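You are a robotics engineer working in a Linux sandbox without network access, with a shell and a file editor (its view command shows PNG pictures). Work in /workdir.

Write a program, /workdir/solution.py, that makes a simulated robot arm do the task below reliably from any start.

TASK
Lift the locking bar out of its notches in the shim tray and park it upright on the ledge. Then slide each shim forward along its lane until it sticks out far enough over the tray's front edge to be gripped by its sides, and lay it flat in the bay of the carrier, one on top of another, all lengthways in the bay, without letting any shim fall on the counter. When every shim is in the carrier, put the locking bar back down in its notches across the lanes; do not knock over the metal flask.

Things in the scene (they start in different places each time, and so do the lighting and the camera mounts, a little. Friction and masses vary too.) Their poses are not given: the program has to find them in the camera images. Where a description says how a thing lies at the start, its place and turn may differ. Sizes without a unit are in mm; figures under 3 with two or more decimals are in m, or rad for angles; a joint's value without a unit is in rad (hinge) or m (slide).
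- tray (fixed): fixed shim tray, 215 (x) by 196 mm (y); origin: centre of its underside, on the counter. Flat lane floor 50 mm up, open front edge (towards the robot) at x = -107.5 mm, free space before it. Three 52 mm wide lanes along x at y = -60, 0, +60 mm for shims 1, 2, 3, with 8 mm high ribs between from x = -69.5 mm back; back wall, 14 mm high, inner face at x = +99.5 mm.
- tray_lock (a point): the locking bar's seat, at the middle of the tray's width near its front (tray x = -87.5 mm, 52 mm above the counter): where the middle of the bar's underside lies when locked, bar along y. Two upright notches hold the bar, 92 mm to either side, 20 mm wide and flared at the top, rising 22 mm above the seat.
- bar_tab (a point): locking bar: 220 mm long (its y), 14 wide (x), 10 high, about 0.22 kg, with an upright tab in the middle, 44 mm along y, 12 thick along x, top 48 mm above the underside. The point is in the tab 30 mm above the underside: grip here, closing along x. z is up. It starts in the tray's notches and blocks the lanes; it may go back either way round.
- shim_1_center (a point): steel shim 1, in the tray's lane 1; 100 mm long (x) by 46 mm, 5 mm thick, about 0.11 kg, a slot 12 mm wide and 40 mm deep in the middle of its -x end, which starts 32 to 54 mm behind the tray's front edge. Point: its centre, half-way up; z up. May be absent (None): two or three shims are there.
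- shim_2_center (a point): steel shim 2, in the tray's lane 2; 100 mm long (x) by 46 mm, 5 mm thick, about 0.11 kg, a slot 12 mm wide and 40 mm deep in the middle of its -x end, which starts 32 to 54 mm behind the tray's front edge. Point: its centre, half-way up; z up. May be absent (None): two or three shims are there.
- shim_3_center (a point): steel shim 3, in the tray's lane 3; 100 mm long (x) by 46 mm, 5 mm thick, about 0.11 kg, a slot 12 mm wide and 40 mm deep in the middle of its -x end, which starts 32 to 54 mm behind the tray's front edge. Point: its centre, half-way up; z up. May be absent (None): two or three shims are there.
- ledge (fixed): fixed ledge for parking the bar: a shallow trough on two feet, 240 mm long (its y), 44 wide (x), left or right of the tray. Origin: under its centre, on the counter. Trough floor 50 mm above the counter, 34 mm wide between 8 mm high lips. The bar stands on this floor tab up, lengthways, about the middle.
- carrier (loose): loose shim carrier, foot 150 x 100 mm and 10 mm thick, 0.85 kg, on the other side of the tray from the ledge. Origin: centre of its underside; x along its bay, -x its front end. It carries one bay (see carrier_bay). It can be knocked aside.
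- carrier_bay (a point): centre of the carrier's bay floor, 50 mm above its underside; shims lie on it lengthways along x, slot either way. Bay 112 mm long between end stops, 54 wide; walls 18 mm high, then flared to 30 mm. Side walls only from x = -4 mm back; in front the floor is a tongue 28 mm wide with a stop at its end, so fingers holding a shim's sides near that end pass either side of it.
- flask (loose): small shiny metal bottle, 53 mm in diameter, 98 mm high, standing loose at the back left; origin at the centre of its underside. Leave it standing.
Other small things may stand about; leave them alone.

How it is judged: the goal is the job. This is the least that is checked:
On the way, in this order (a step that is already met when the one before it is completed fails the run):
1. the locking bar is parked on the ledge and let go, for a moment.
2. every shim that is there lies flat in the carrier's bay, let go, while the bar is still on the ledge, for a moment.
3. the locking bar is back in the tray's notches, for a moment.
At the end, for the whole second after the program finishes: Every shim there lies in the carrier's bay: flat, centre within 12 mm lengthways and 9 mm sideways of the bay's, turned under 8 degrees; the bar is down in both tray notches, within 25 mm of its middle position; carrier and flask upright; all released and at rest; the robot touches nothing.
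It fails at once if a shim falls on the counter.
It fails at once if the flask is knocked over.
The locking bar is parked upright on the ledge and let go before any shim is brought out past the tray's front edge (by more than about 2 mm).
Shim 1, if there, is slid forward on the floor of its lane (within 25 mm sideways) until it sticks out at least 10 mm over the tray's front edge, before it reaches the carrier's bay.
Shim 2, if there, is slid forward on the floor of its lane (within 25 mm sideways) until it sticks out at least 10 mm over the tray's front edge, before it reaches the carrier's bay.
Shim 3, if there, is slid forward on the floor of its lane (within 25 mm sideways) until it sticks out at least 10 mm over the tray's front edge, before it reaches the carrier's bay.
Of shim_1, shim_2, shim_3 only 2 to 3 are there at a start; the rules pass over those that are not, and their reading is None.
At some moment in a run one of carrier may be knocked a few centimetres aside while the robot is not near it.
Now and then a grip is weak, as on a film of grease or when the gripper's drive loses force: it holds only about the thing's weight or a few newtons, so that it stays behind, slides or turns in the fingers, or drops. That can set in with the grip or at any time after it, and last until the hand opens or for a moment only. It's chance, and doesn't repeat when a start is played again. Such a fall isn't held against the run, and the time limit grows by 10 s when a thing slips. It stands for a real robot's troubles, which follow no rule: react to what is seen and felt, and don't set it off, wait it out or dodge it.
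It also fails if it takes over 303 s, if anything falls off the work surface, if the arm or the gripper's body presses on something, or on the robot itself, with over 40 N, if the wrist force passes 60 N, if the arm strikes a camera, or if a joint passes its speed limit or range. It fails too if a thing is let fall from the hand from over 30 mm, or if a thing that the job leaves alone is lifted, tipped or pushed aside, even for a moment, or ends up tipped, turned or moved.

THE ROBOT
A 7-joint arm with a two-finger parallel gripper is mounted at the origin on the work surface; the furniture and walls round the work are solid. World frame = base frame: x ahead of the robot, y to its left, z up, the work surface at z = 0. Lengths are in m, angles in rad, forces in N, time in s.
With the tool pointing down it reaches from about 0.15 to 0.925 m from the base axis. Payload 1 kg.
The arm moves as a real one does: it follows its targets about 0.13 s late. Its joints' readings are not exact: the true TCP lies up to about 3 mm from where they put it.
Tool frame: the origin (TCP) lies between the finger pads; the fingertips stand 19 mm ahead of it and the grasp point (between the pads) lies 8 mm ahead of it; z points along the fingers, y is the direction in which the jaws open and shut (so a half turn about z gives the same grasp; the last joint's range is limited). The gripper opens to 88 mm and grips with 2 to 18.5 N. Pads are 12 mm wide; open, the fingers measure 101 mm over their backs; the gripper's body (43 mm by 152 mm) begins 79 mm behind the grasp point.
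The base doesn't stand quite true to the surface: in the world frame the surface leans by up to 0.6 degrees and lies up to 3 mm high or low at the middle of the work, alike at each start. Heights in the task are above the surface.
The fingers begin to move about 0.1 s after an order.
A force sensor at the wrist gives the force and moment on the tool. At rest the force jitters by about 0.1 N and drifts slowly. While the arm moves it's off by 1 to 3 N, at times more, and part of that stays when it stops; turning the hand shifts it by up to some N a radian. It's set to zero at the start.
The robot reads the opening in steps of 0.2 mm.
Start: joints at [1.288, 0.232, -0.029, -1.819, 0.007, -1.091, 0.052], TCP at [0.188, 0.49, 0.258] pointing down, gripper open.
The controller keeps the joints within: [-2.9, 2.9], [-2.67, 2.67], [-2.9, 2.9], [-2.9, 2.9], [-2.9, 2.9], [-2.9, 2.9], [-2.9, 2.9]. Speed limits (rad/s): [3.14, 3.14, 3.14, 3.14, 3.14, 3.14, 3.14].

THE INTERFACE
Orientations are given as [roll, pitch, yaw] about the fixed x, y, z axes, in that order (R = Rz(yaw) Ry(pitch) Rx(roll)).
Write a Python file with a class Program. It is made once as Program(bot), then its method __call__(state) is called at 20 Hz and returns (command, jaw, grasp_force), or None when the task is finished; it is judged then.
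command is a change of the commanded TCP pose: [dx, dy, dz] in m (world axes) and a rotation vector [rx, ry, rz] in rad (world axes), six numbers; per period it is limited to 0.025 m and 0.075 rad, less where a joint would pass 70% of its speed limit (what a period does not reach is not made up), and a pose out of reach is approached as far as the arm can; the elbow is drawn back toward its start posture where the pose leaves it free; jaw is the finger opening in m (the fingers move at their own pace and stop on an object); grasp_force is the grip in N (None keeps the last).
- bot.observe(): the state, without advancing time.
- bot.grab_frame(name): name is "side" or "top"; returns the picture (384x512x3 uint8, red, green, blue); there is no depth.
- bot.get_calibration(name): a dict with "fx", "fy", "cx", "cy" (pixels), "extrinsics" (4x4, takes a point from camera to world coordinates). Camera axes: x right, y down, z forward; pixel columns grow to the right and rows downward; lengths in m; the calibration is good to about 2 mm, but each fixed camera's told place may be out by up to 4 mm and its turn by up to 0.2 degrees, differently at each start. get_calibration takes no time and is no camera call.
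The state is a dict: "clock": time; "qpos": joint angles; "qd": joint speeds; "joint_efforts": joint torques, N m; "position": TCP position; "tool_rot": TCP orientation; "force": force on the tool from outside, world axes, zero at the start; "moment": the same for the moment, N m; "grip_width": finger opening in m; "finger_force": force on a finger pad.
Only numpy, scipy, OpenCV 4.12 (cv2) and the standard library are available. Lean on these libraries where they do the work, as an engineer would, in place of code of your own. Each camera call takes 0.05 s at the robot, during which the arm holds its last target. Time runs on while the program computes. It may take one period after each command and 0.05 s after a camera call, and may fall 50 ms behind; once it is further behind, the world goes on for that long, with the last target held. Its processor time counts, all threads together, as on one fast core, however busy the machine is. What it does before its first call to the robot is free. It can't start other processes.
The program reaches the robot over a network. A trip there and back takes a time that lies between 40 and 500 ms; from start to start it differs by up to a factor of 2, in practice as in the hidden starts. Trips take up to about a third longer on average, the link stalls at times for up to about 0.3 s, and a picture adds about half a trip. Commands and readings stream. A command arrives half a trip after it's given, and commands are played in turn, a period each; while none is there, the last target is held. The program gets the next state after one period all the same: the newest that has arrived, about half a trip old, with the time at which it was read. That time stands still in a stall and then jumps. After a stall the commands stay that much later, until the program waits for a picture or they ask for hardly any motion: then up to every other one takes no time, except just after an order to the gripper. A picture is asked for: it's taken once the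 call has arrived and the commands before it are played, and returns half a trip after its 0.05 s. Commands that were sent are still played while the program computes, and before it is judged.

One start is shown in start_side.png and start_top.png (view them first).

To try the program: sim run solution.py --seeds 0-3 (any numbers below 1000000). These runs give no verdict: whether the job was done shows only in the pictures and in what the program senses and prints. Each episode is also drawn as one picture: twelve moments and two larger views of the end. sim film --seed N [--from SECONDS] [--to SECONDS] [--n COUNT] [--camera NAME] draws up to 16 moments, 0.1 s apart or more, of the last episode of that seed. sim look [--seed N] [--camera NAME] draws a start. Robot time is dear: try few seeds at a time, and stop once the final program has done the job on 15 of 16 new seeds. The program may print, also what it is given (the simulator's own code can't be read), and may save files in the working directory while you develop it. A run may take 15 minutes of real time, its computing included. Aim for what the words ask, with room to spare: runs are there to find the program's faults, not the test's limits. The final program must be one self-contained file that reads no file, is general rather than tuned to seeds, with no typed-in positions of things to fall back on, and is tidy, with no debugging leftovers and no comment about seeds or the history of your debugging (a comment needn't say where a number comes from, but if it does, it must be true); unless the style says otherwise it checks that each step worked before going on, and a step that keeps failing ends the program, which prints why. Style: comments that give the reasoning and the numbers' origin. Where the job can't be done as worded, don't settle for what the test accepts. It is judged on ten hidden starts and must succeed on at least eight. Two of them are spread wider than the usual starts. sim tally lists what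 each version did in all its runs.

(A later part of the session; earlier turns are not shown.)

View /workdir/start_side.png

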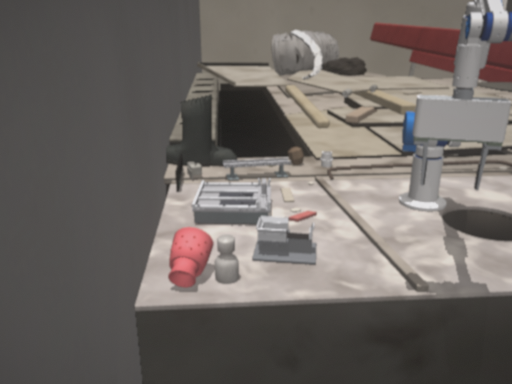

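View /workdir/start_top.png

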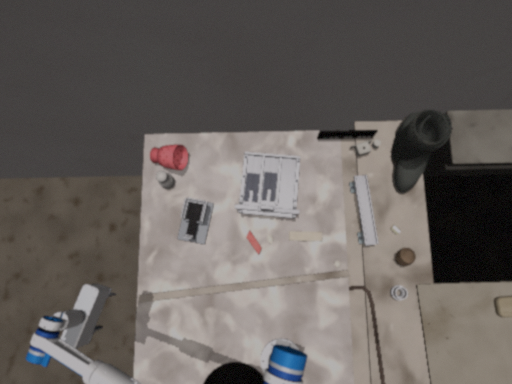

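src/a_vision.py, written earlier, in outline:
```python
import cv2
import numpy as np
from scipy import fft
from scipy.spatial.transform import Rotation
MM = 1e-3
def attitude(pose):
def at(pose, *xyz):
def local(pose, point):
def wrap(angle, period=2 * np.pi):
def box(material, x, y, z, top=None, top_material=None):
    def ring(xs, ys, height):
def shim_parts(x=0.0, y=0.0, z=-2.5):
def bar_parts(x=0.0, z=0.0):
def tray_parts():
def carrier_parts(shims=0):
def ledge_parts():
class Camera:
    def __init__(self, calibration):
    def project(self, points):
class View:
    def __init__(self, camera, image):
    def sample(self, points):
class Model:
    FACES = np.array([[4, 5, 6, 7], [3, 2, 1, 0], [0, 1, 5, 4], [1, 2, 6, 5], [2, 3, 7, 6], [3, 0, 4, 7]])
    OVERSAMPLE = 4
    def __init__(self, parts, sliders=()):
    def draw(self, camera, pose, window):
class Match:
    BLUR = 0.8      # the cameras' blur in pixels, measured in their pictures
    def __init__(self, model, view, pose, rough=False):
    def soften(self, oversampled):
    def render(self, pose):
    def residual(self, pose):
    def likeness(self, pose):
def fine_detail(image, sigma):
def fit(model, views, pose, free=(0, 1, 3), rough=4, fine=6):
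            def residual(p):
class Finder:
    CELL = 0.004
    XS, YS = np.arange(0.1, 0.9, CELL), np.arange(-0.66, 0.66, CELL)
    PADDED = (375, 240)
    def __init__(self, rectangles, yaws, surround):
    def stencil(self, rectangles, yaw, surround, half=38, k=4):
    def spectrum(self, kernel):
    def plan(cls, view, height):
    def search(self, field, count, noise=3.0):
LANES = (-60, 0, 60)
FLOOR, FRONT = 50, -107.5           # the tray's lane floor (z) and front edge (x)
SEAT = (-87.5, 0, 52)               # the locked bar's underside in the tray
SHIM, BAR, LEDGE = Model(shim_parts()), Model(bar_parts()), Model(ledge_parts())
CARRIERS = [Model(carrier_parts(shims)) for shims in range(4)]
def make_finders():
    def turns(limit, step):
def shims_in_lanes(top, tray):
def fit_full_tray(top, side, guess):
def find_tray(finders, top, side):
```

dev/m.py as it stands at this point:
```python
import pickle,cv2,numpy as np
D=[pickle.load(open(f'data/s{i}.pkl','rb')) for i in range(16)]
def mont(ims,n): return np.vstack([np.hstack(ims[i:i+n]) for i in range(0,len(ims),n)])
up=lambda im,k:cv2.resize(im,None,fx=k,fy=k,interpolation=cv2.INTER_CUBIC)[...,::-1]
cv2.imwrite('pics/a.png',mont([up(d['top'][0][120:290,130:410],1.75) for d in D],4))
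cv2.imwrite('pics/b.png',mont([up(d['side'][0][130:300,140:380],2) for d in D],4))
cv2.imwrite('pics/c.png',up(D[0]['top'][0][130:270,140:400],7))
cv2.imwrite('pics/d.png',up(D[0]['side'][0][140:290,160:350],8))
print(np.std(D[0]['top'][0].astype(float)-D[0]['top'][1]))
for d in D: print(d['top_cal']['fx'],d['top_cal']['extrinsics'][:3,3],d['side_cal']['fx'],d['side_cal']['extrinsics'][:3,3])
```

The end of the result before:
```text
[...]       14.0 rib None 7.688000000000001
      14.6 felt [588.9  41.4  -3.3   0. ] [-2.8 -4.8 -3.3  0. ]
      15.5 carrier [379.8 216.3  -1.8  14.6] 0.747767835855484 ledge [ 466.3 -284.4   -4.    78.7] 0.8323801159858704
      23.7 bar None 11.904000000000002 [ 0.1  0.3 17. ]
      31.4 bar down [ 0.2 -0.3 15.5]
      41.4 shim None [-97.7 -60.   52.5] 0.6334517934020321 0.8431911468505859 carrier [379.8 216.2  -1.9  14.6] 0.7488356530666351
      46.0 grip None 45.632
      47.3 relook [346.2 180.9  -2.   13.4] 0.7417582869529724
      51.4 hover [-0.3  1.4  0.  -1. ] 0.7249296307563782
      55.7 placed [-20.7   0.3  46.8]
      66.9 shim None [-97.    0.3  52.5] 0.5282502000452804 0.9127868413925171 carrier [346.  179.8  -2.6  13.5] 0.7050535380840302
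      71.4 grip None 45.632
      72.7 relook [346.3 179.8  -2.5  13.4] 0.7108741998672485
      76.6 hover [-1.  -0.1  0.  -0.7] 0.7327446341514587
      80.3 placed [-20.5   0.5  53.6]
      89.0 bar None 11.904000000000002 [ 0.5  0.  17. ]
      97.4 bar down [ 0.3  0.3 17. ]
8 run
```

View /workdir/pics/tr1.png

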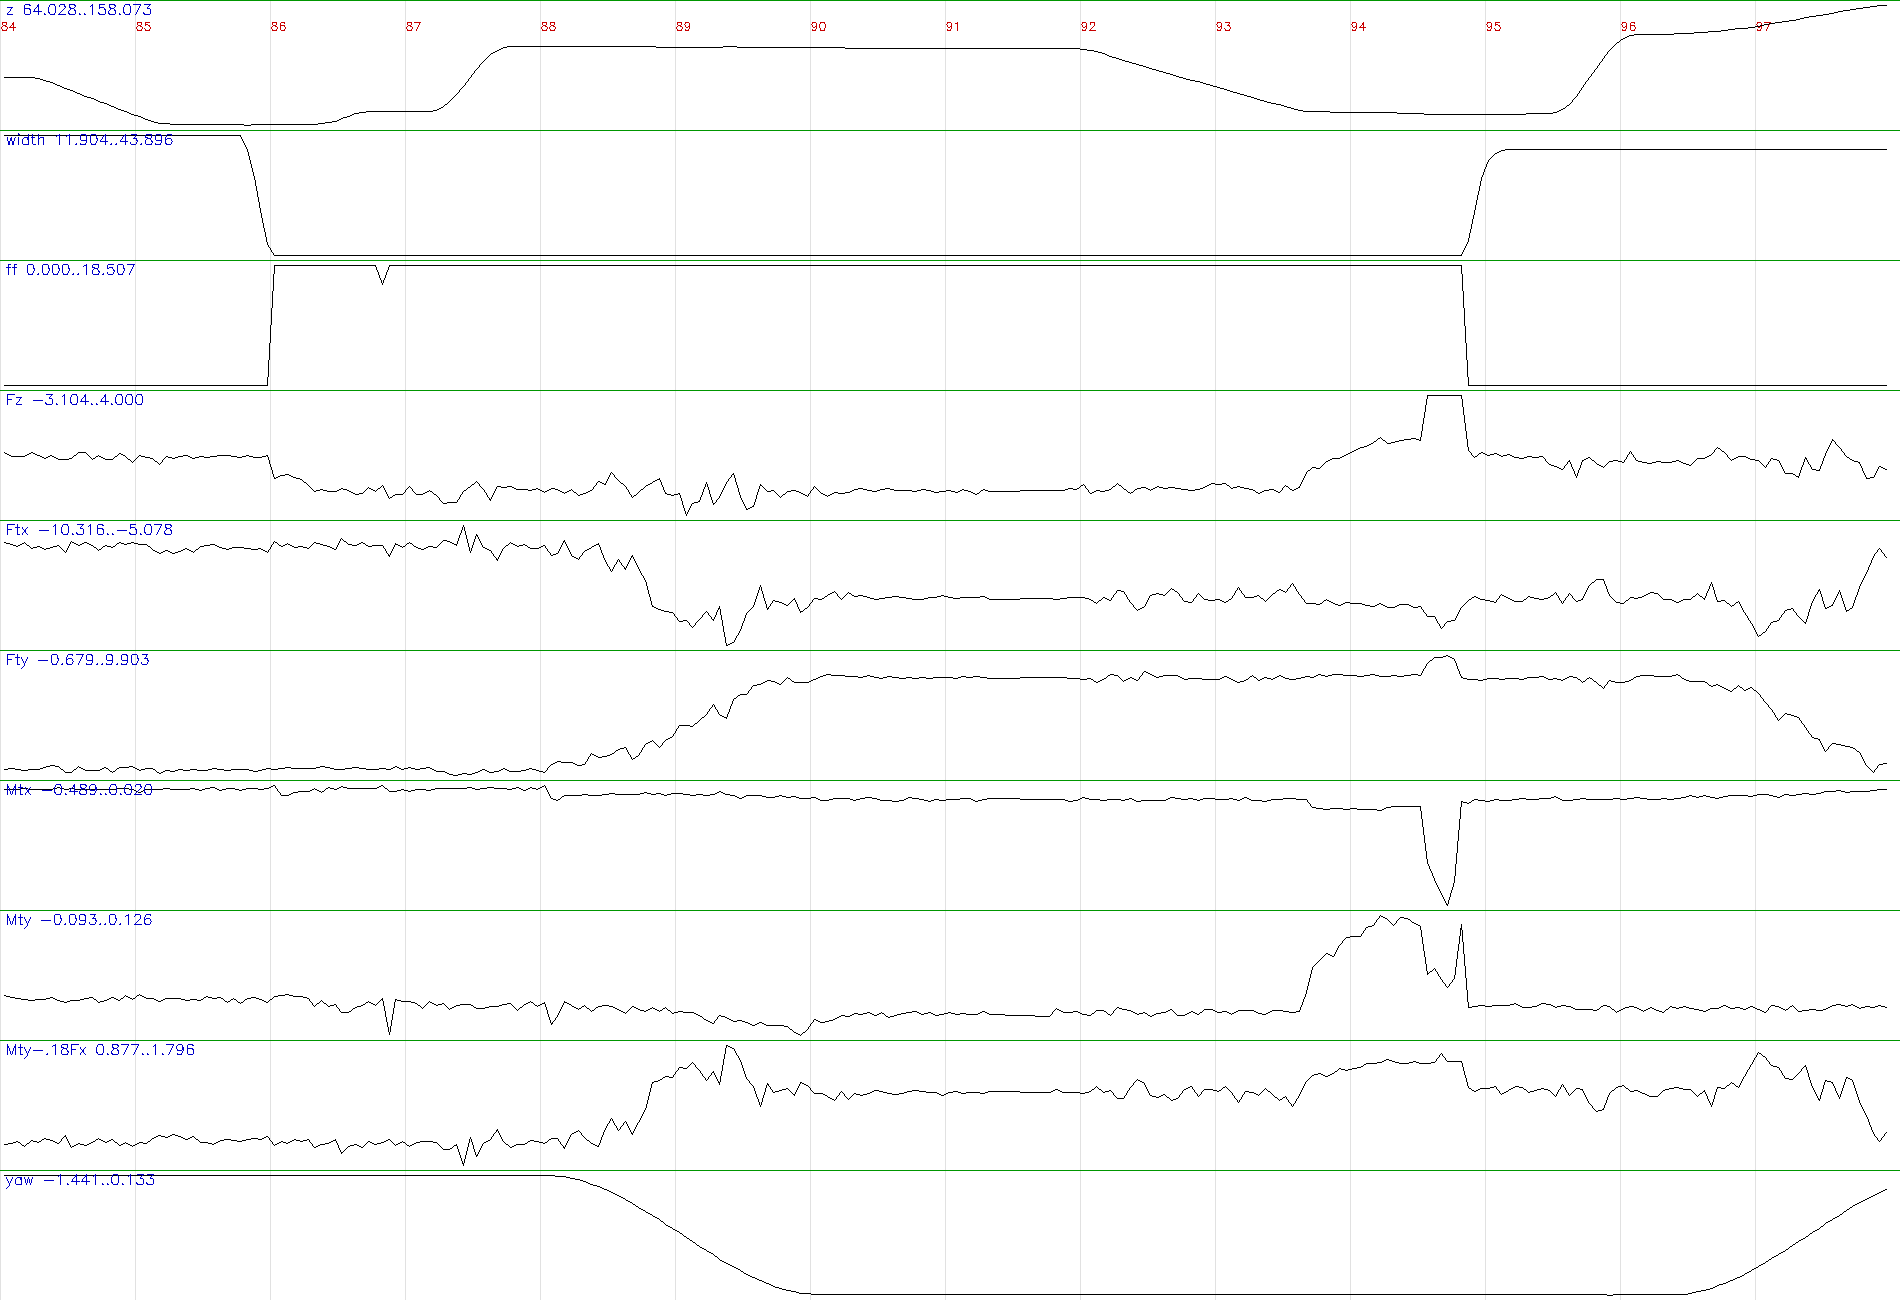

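```bash
cd /workdir; cat > dev/ev.py <<'E'
import sys,pickle,cv2,numpy as np
sys.path.insert(0,'src'); from a_vision import *
ims=[];ends=[]
for s in range(10):
    d=pickle.load(open(f'data/run{s}.pkl','rb')); L=d['log']
    for tag,p,j,st in L:
        if tag in('carry','hover','bcarry','grip','bgrip') and j==0 and st['grip_width']<.047 and st['finger_force']<18 and (st['grip_width']>.04 or st['grip_width']<.0125) and (tag[0]!='b' or st['grip_width']<.0125): print(s,tag,'%.2f %.1f %.1f'%(st['clock'],st['finger_force'],st['grip_width']*1e3))
    for c,n,I,eye,tip,rot in d['pics']:
        tag=[l[0] for l in L if l[3]['clock']<=c][-1]
        cam=Camera(d['cal'][n]); cam.eye=eye
        if n=='side' and tag in('grip','carry','hover','bcarry'):
            u,v=cam.project(tip).astype(int); a=cv2.resize(I[v-25:v+35,u-45:u+35],None,fx=3,fy=3,interpolation=cv2.INTER_CUBIC)[...,::-1].copy(); cv2.putText(a,'%d %.0f'%(s,c),(5,15),0,.5,(0,255,255),1); ims.append(a)
    ends+=[cv2.resize(d['pics'][-2][2][140:260,140:320],None,fx=2.6,fy=2.6,interpolation=cv2.INTER_CUBIC)[...,::-1],cv2.resize(d['pics'][-1][2][160:280,170:350],None,fx=2.6,fy=2.6,interpolation=cv2.INTER_CUBIC)[...,::-1]]
while len(ims)%8: ims.append(ims[0]*0)
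m=lambda ims,n:np.vstack([np.hstack(ims[i:i+n]) for i in range(0,len(ims),n)])
cv2.imwrite('pics/a.png',m(ims,8));cv2.imwrite('pics/b.png',m(ends,4))
E
python3 dev/ev.py; sim tally
```

View /workdir/pics/a.png

View /workdir/pics/b.png

```text
0 grip 70.28 10.7 45.6
1 grip 47.43 3.9 45.9
1 grip 70.82 4.7 45.9
1 bgrip 86.83 15.6 11.9
4 bgrip 23.43 13.7 11.9
4 bgrip 88.89 13.2 11.9
6 bgrip 23.97 14.2 11.9
8 bgrip 24.61 13.0 11.9
8 bgrip 108.34 12.7 11.9
version 1, dev/probe.py: 1 runs, on seeds 0; peak wrist force 0 N, highest fall 0 mm, largest shift of a thing to be left alone 0 mm
version 2, dev/probe.py: 15 runs, on seeds 1-15; peak wrist force 0 N, highest fall 0 mm, largest shift of a thing to be left alone 0 mm
version 3, dev/exp1.py: 1 runs, on seeds 0; peak wrist force 28 N, highest fall 0 mm, largest shift of a thing to be left alone 0 mm
version 4, dev/run.py: 2 runs, on seeds 0-1; peak wrist force 11 N, highest fall 17 mm, largest shift of a thing to be left alone 8 mm
version 5, dev/run.py: 8 runs, on seeds 2-9; peak wrist force 14 N, highest fall 0 mm, largest shift of a thing to be left alone 0 mm
The program as it stands hasn't run.
```

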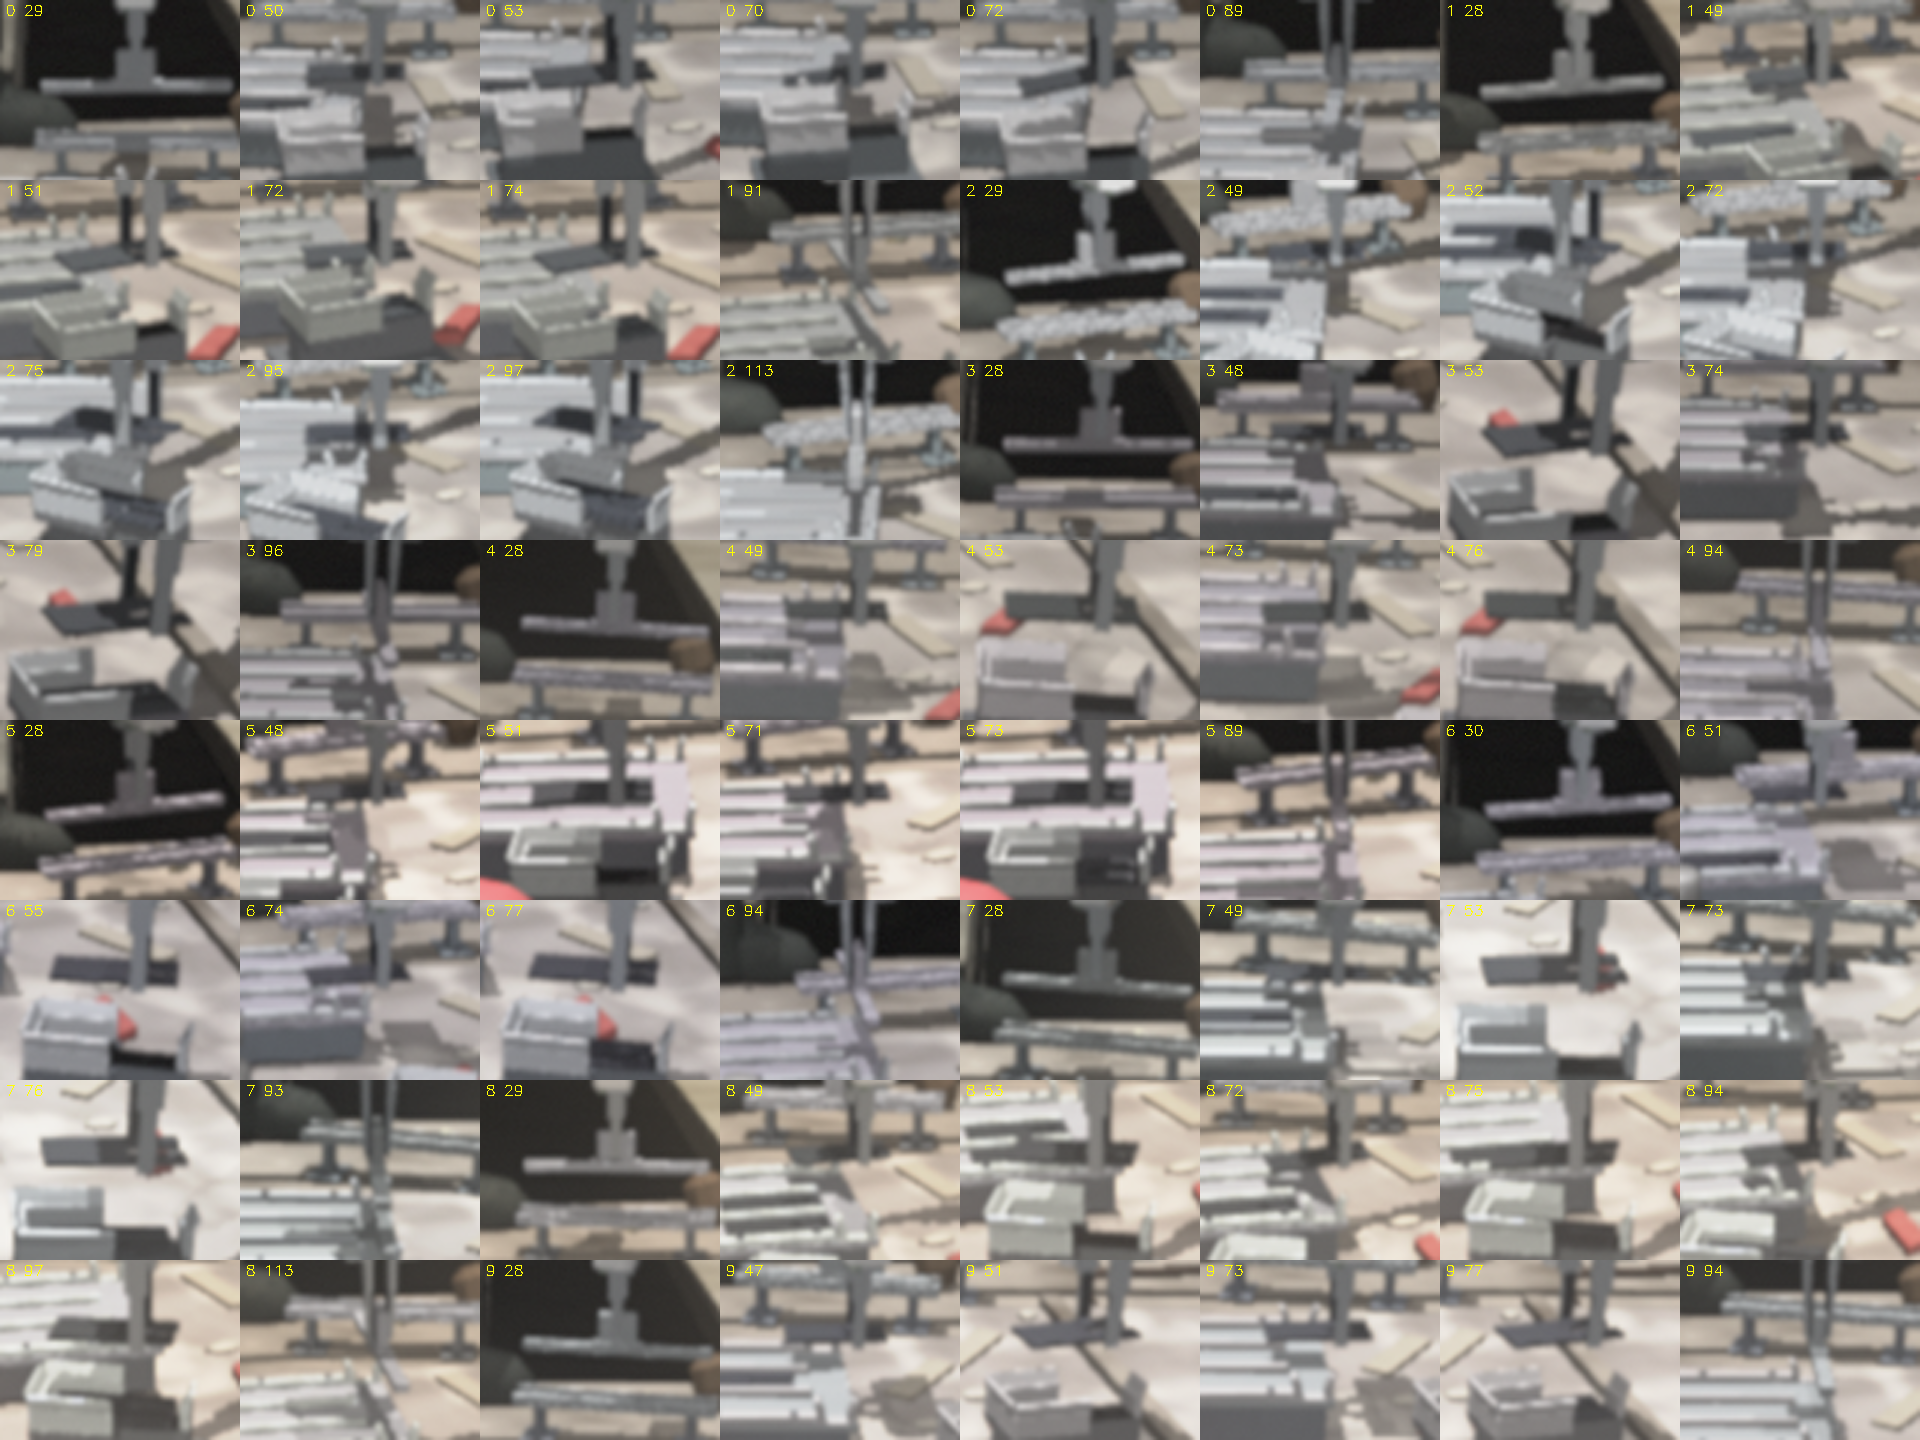

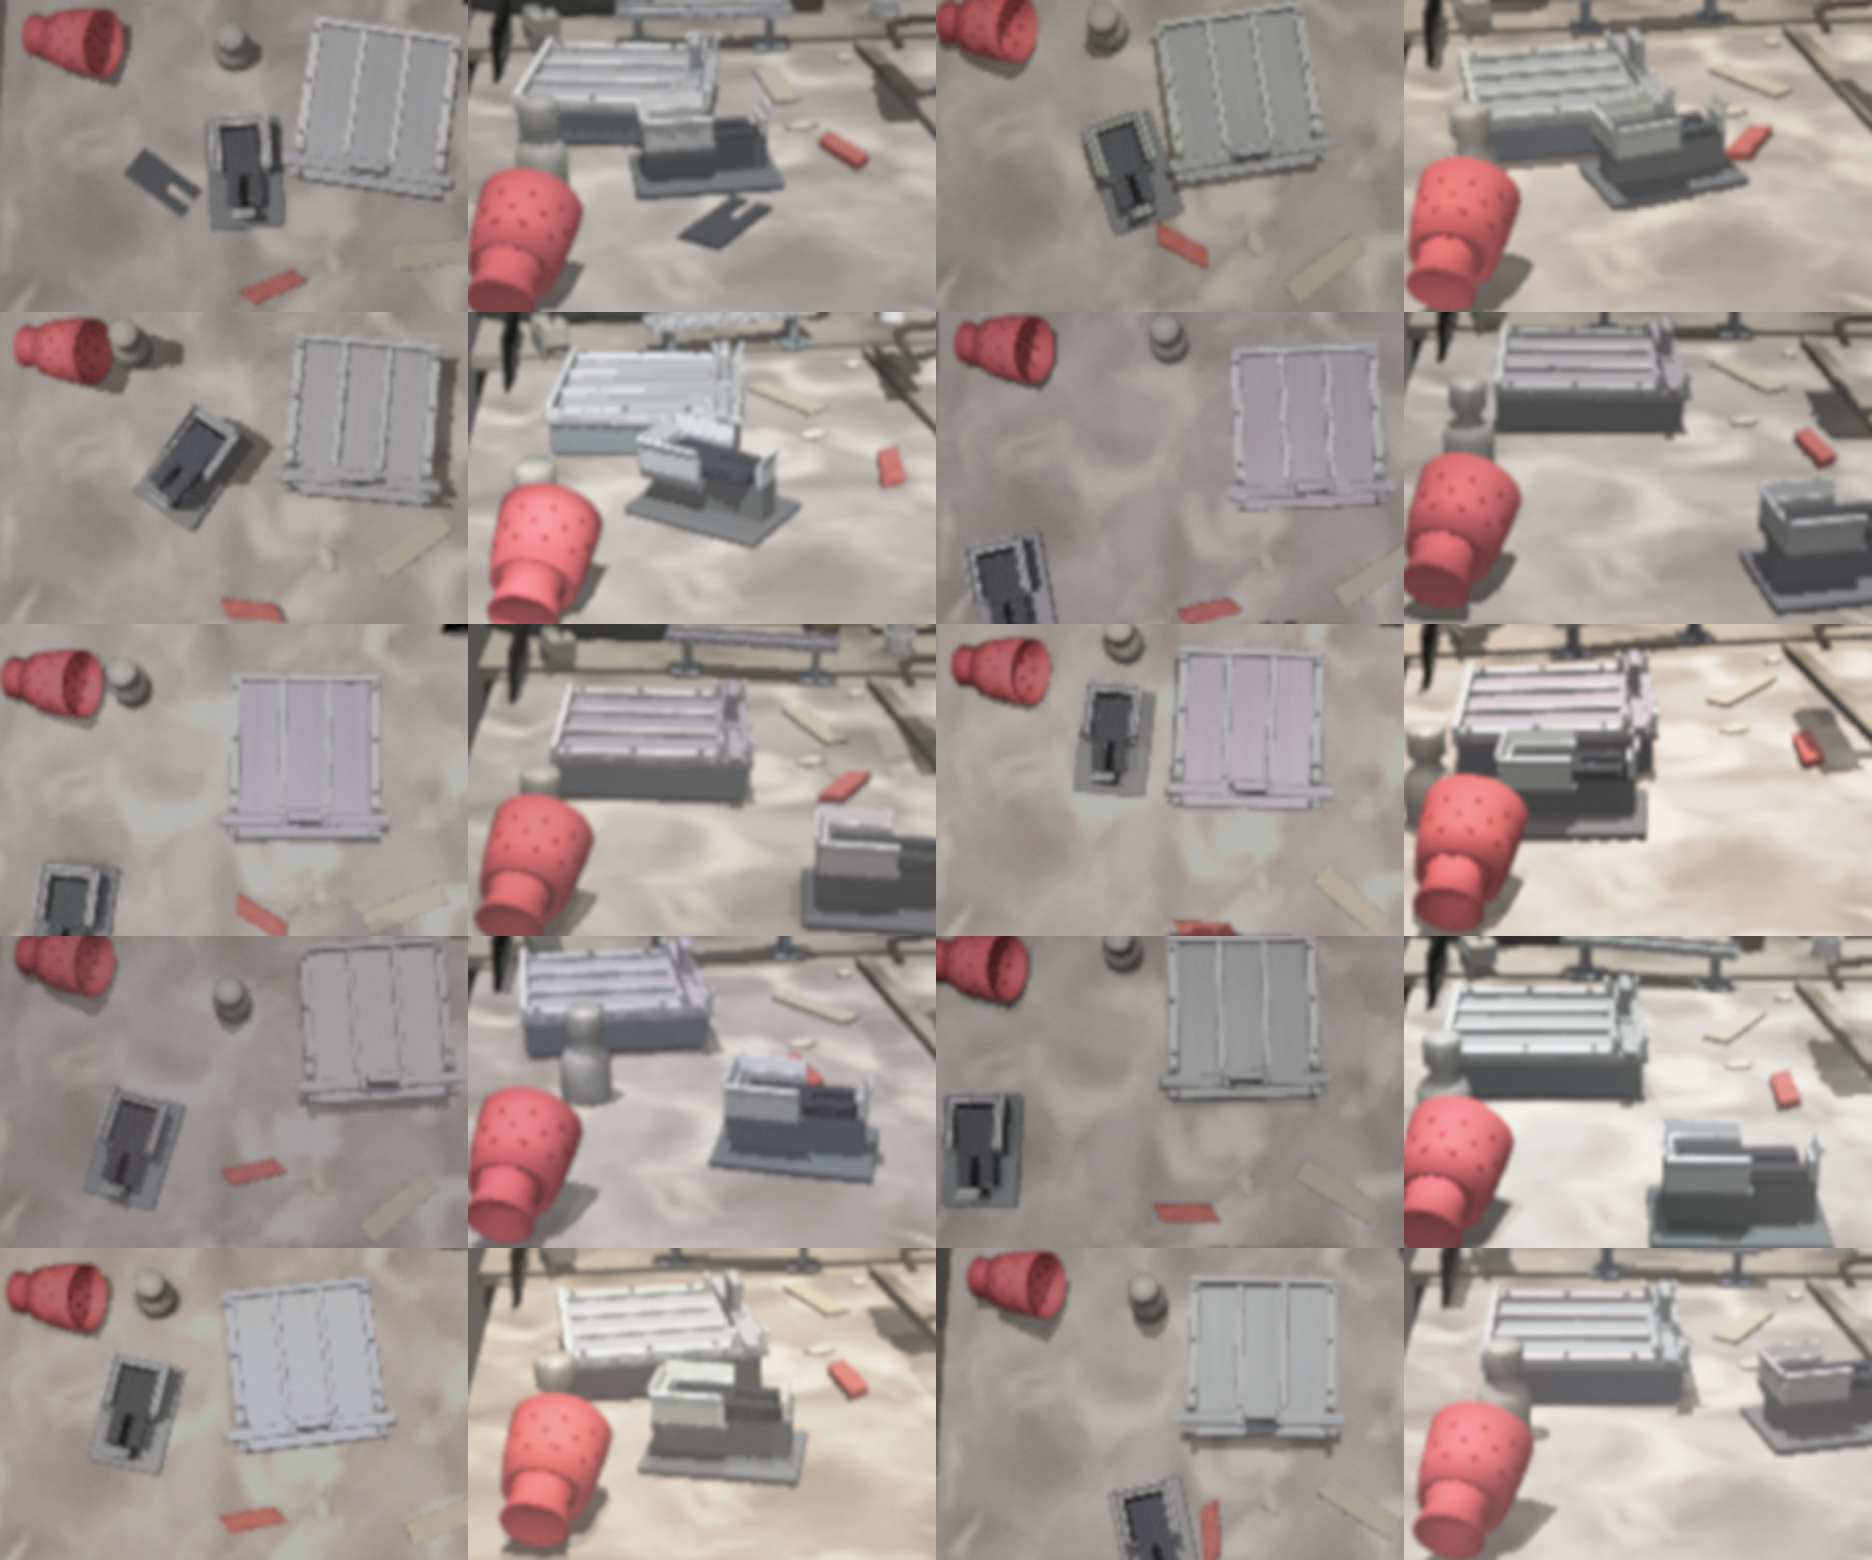

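```bash
cd /workdir; cat > dev/ev2.py <<'E'
import sys,pickle,cv2,numpy as np,re
sys.path.insert(0,'src'); from a_vision import *
np.set_printoptions(suppress=True,precision=1,linewidth=200)
F=make_finders()
for s in range(10):
    d=pickle.load(open(f'data/run{s}.pkl','rb')); L=d['log']; o=[]
    for tg in('grip','bgrip'):
      for i in range(1,len(L)):
        if L[i][0]==tg and L[i-1][0]!=tg:
            j=i
            while L[j][0]==tg: j+=1
            def m(a,b):
                st=[l[3] for l in L[a:b]]; R=Rotation.from_euler('xyz',st[0]['tool_rot']).inv()
                return np.mean([x['force'][2] for x in st]),R.apply(np.mean([x['moment'] for x in st],0))[1]
            a,b=m(i+1,i+6),m(j-6,j-1); o.append('%s %.2f %.3f'%(tg,b[0]-a[0],b[1]-a[1]))
    V={}
    for c,n,I,eye,tip,rot in d['pics'][-2:]:
        cam=Camera(d['cal'][n]); cam.eye=eye; V[n]=View(cam,I)
    n=sum('grip' in x and 'bg' not in x for x in o)
    c,l=best_fit(CARRIERS[n],[V['top'],V['side']],F['carrier'].search(Finder.plan(V['top'],.053).mean(2),2),-.003)
    P=carrier_parts(n); k=len(P)-3*n
    M=Model(P,[(slice(k,None),0),(slice(k,None),1)])
    p,l2=fit(M,[V['top']],np.r_[c,0,0,0,0],(0,1,3,6,7),rough=0,fine=10)
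    print(s,o,'top-joint',(p[:2]-c[:2])*1e3,'shim',p[6:]*1e3,'%.2f'%l2)
E
python3 dev/ev2.py
```

```text
0 ['grip -1.27 -0.028', 'grip -1.35 -0.025', 'bgrip -2.37 -0.011', 'bgrip -2.43 0.002'] top-joint [0.1 0.6] shim [-2.6 -3.3] 0.80
1 ['grip -1.31 -0.029', 'grip -1.18 -0.027', 'bgrip -2.29 -0.014', 'bgrip -2.02 -0.018'] top-joint [ 0.2 -0.2] shim [0.3 1.1] 0.76
2 ['grip -1.32 -0.023', 'grip -1.31 -0.028', 'grip -1.26 -0.027', 'bgrip -2.79 -0.003', 'bgrip -2.74 0.002'] top-joint [3.6 0.2] shim [ 1.2 -1.6] 0.65
3 ['grip -1.35 -0.027', 'grip -1.54 -0.032', 'bgrip -2.54 -0.003', 'bgrip -2.55 -0.001'] top-joint [2.1 1.3] shim [-2.6 -2.8] 0.67
4 ['grip -1.48 -0.018', 'grip -1.30 -0.026', 'bgrip -1.66 0.004', 'bgrip -1.99 0.005'] top-joint [2.3 0.9] shim [ 0.1 -3.1] 0.78
5 ['grip -1.26 -0.030', 'grip -1.35 -0.009', 'bgrip -2.16 0.009', 'bgrip -2.09 0.002'] top-joint [3.4 2.1] shim [-2.  -3.5] 0.87
6 ['grip -1.18 -0.020', 'grip -1.32 -0.021', 'bgrip -2.33 0.001', 'bgrip -2.33 0.001'] top-joint [0.6 0.8] shim [-0.8 -2.7] 0.78
7 ['grip -1.08 -0.022', 'grip -1.53 -0.034', 'bgrip -2.43 -0.005', 'bgrip -2.55 -0.003'] top-joint [1.8 1.5] shim [-3.2 -5.7] 0.80
8 ['grip -1.38 -0.020', 'grip -1.41 -0.019', 'grip -1.26 -0.027', 'bgrip -3.04 0.000', 'bgrip -2.91 0.003'] top-joint [2.3 1.9] shim [-1.6 -3.4] 0.74
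9 ['grip -1.53 -0.021', 'grip -1.45 -0.018', 'bgrip -2.33 0.007', 'bgrip -2.16 0.006'] top-joint [3.8 3.5] shim [-3.4 -3.9] 0.74
```

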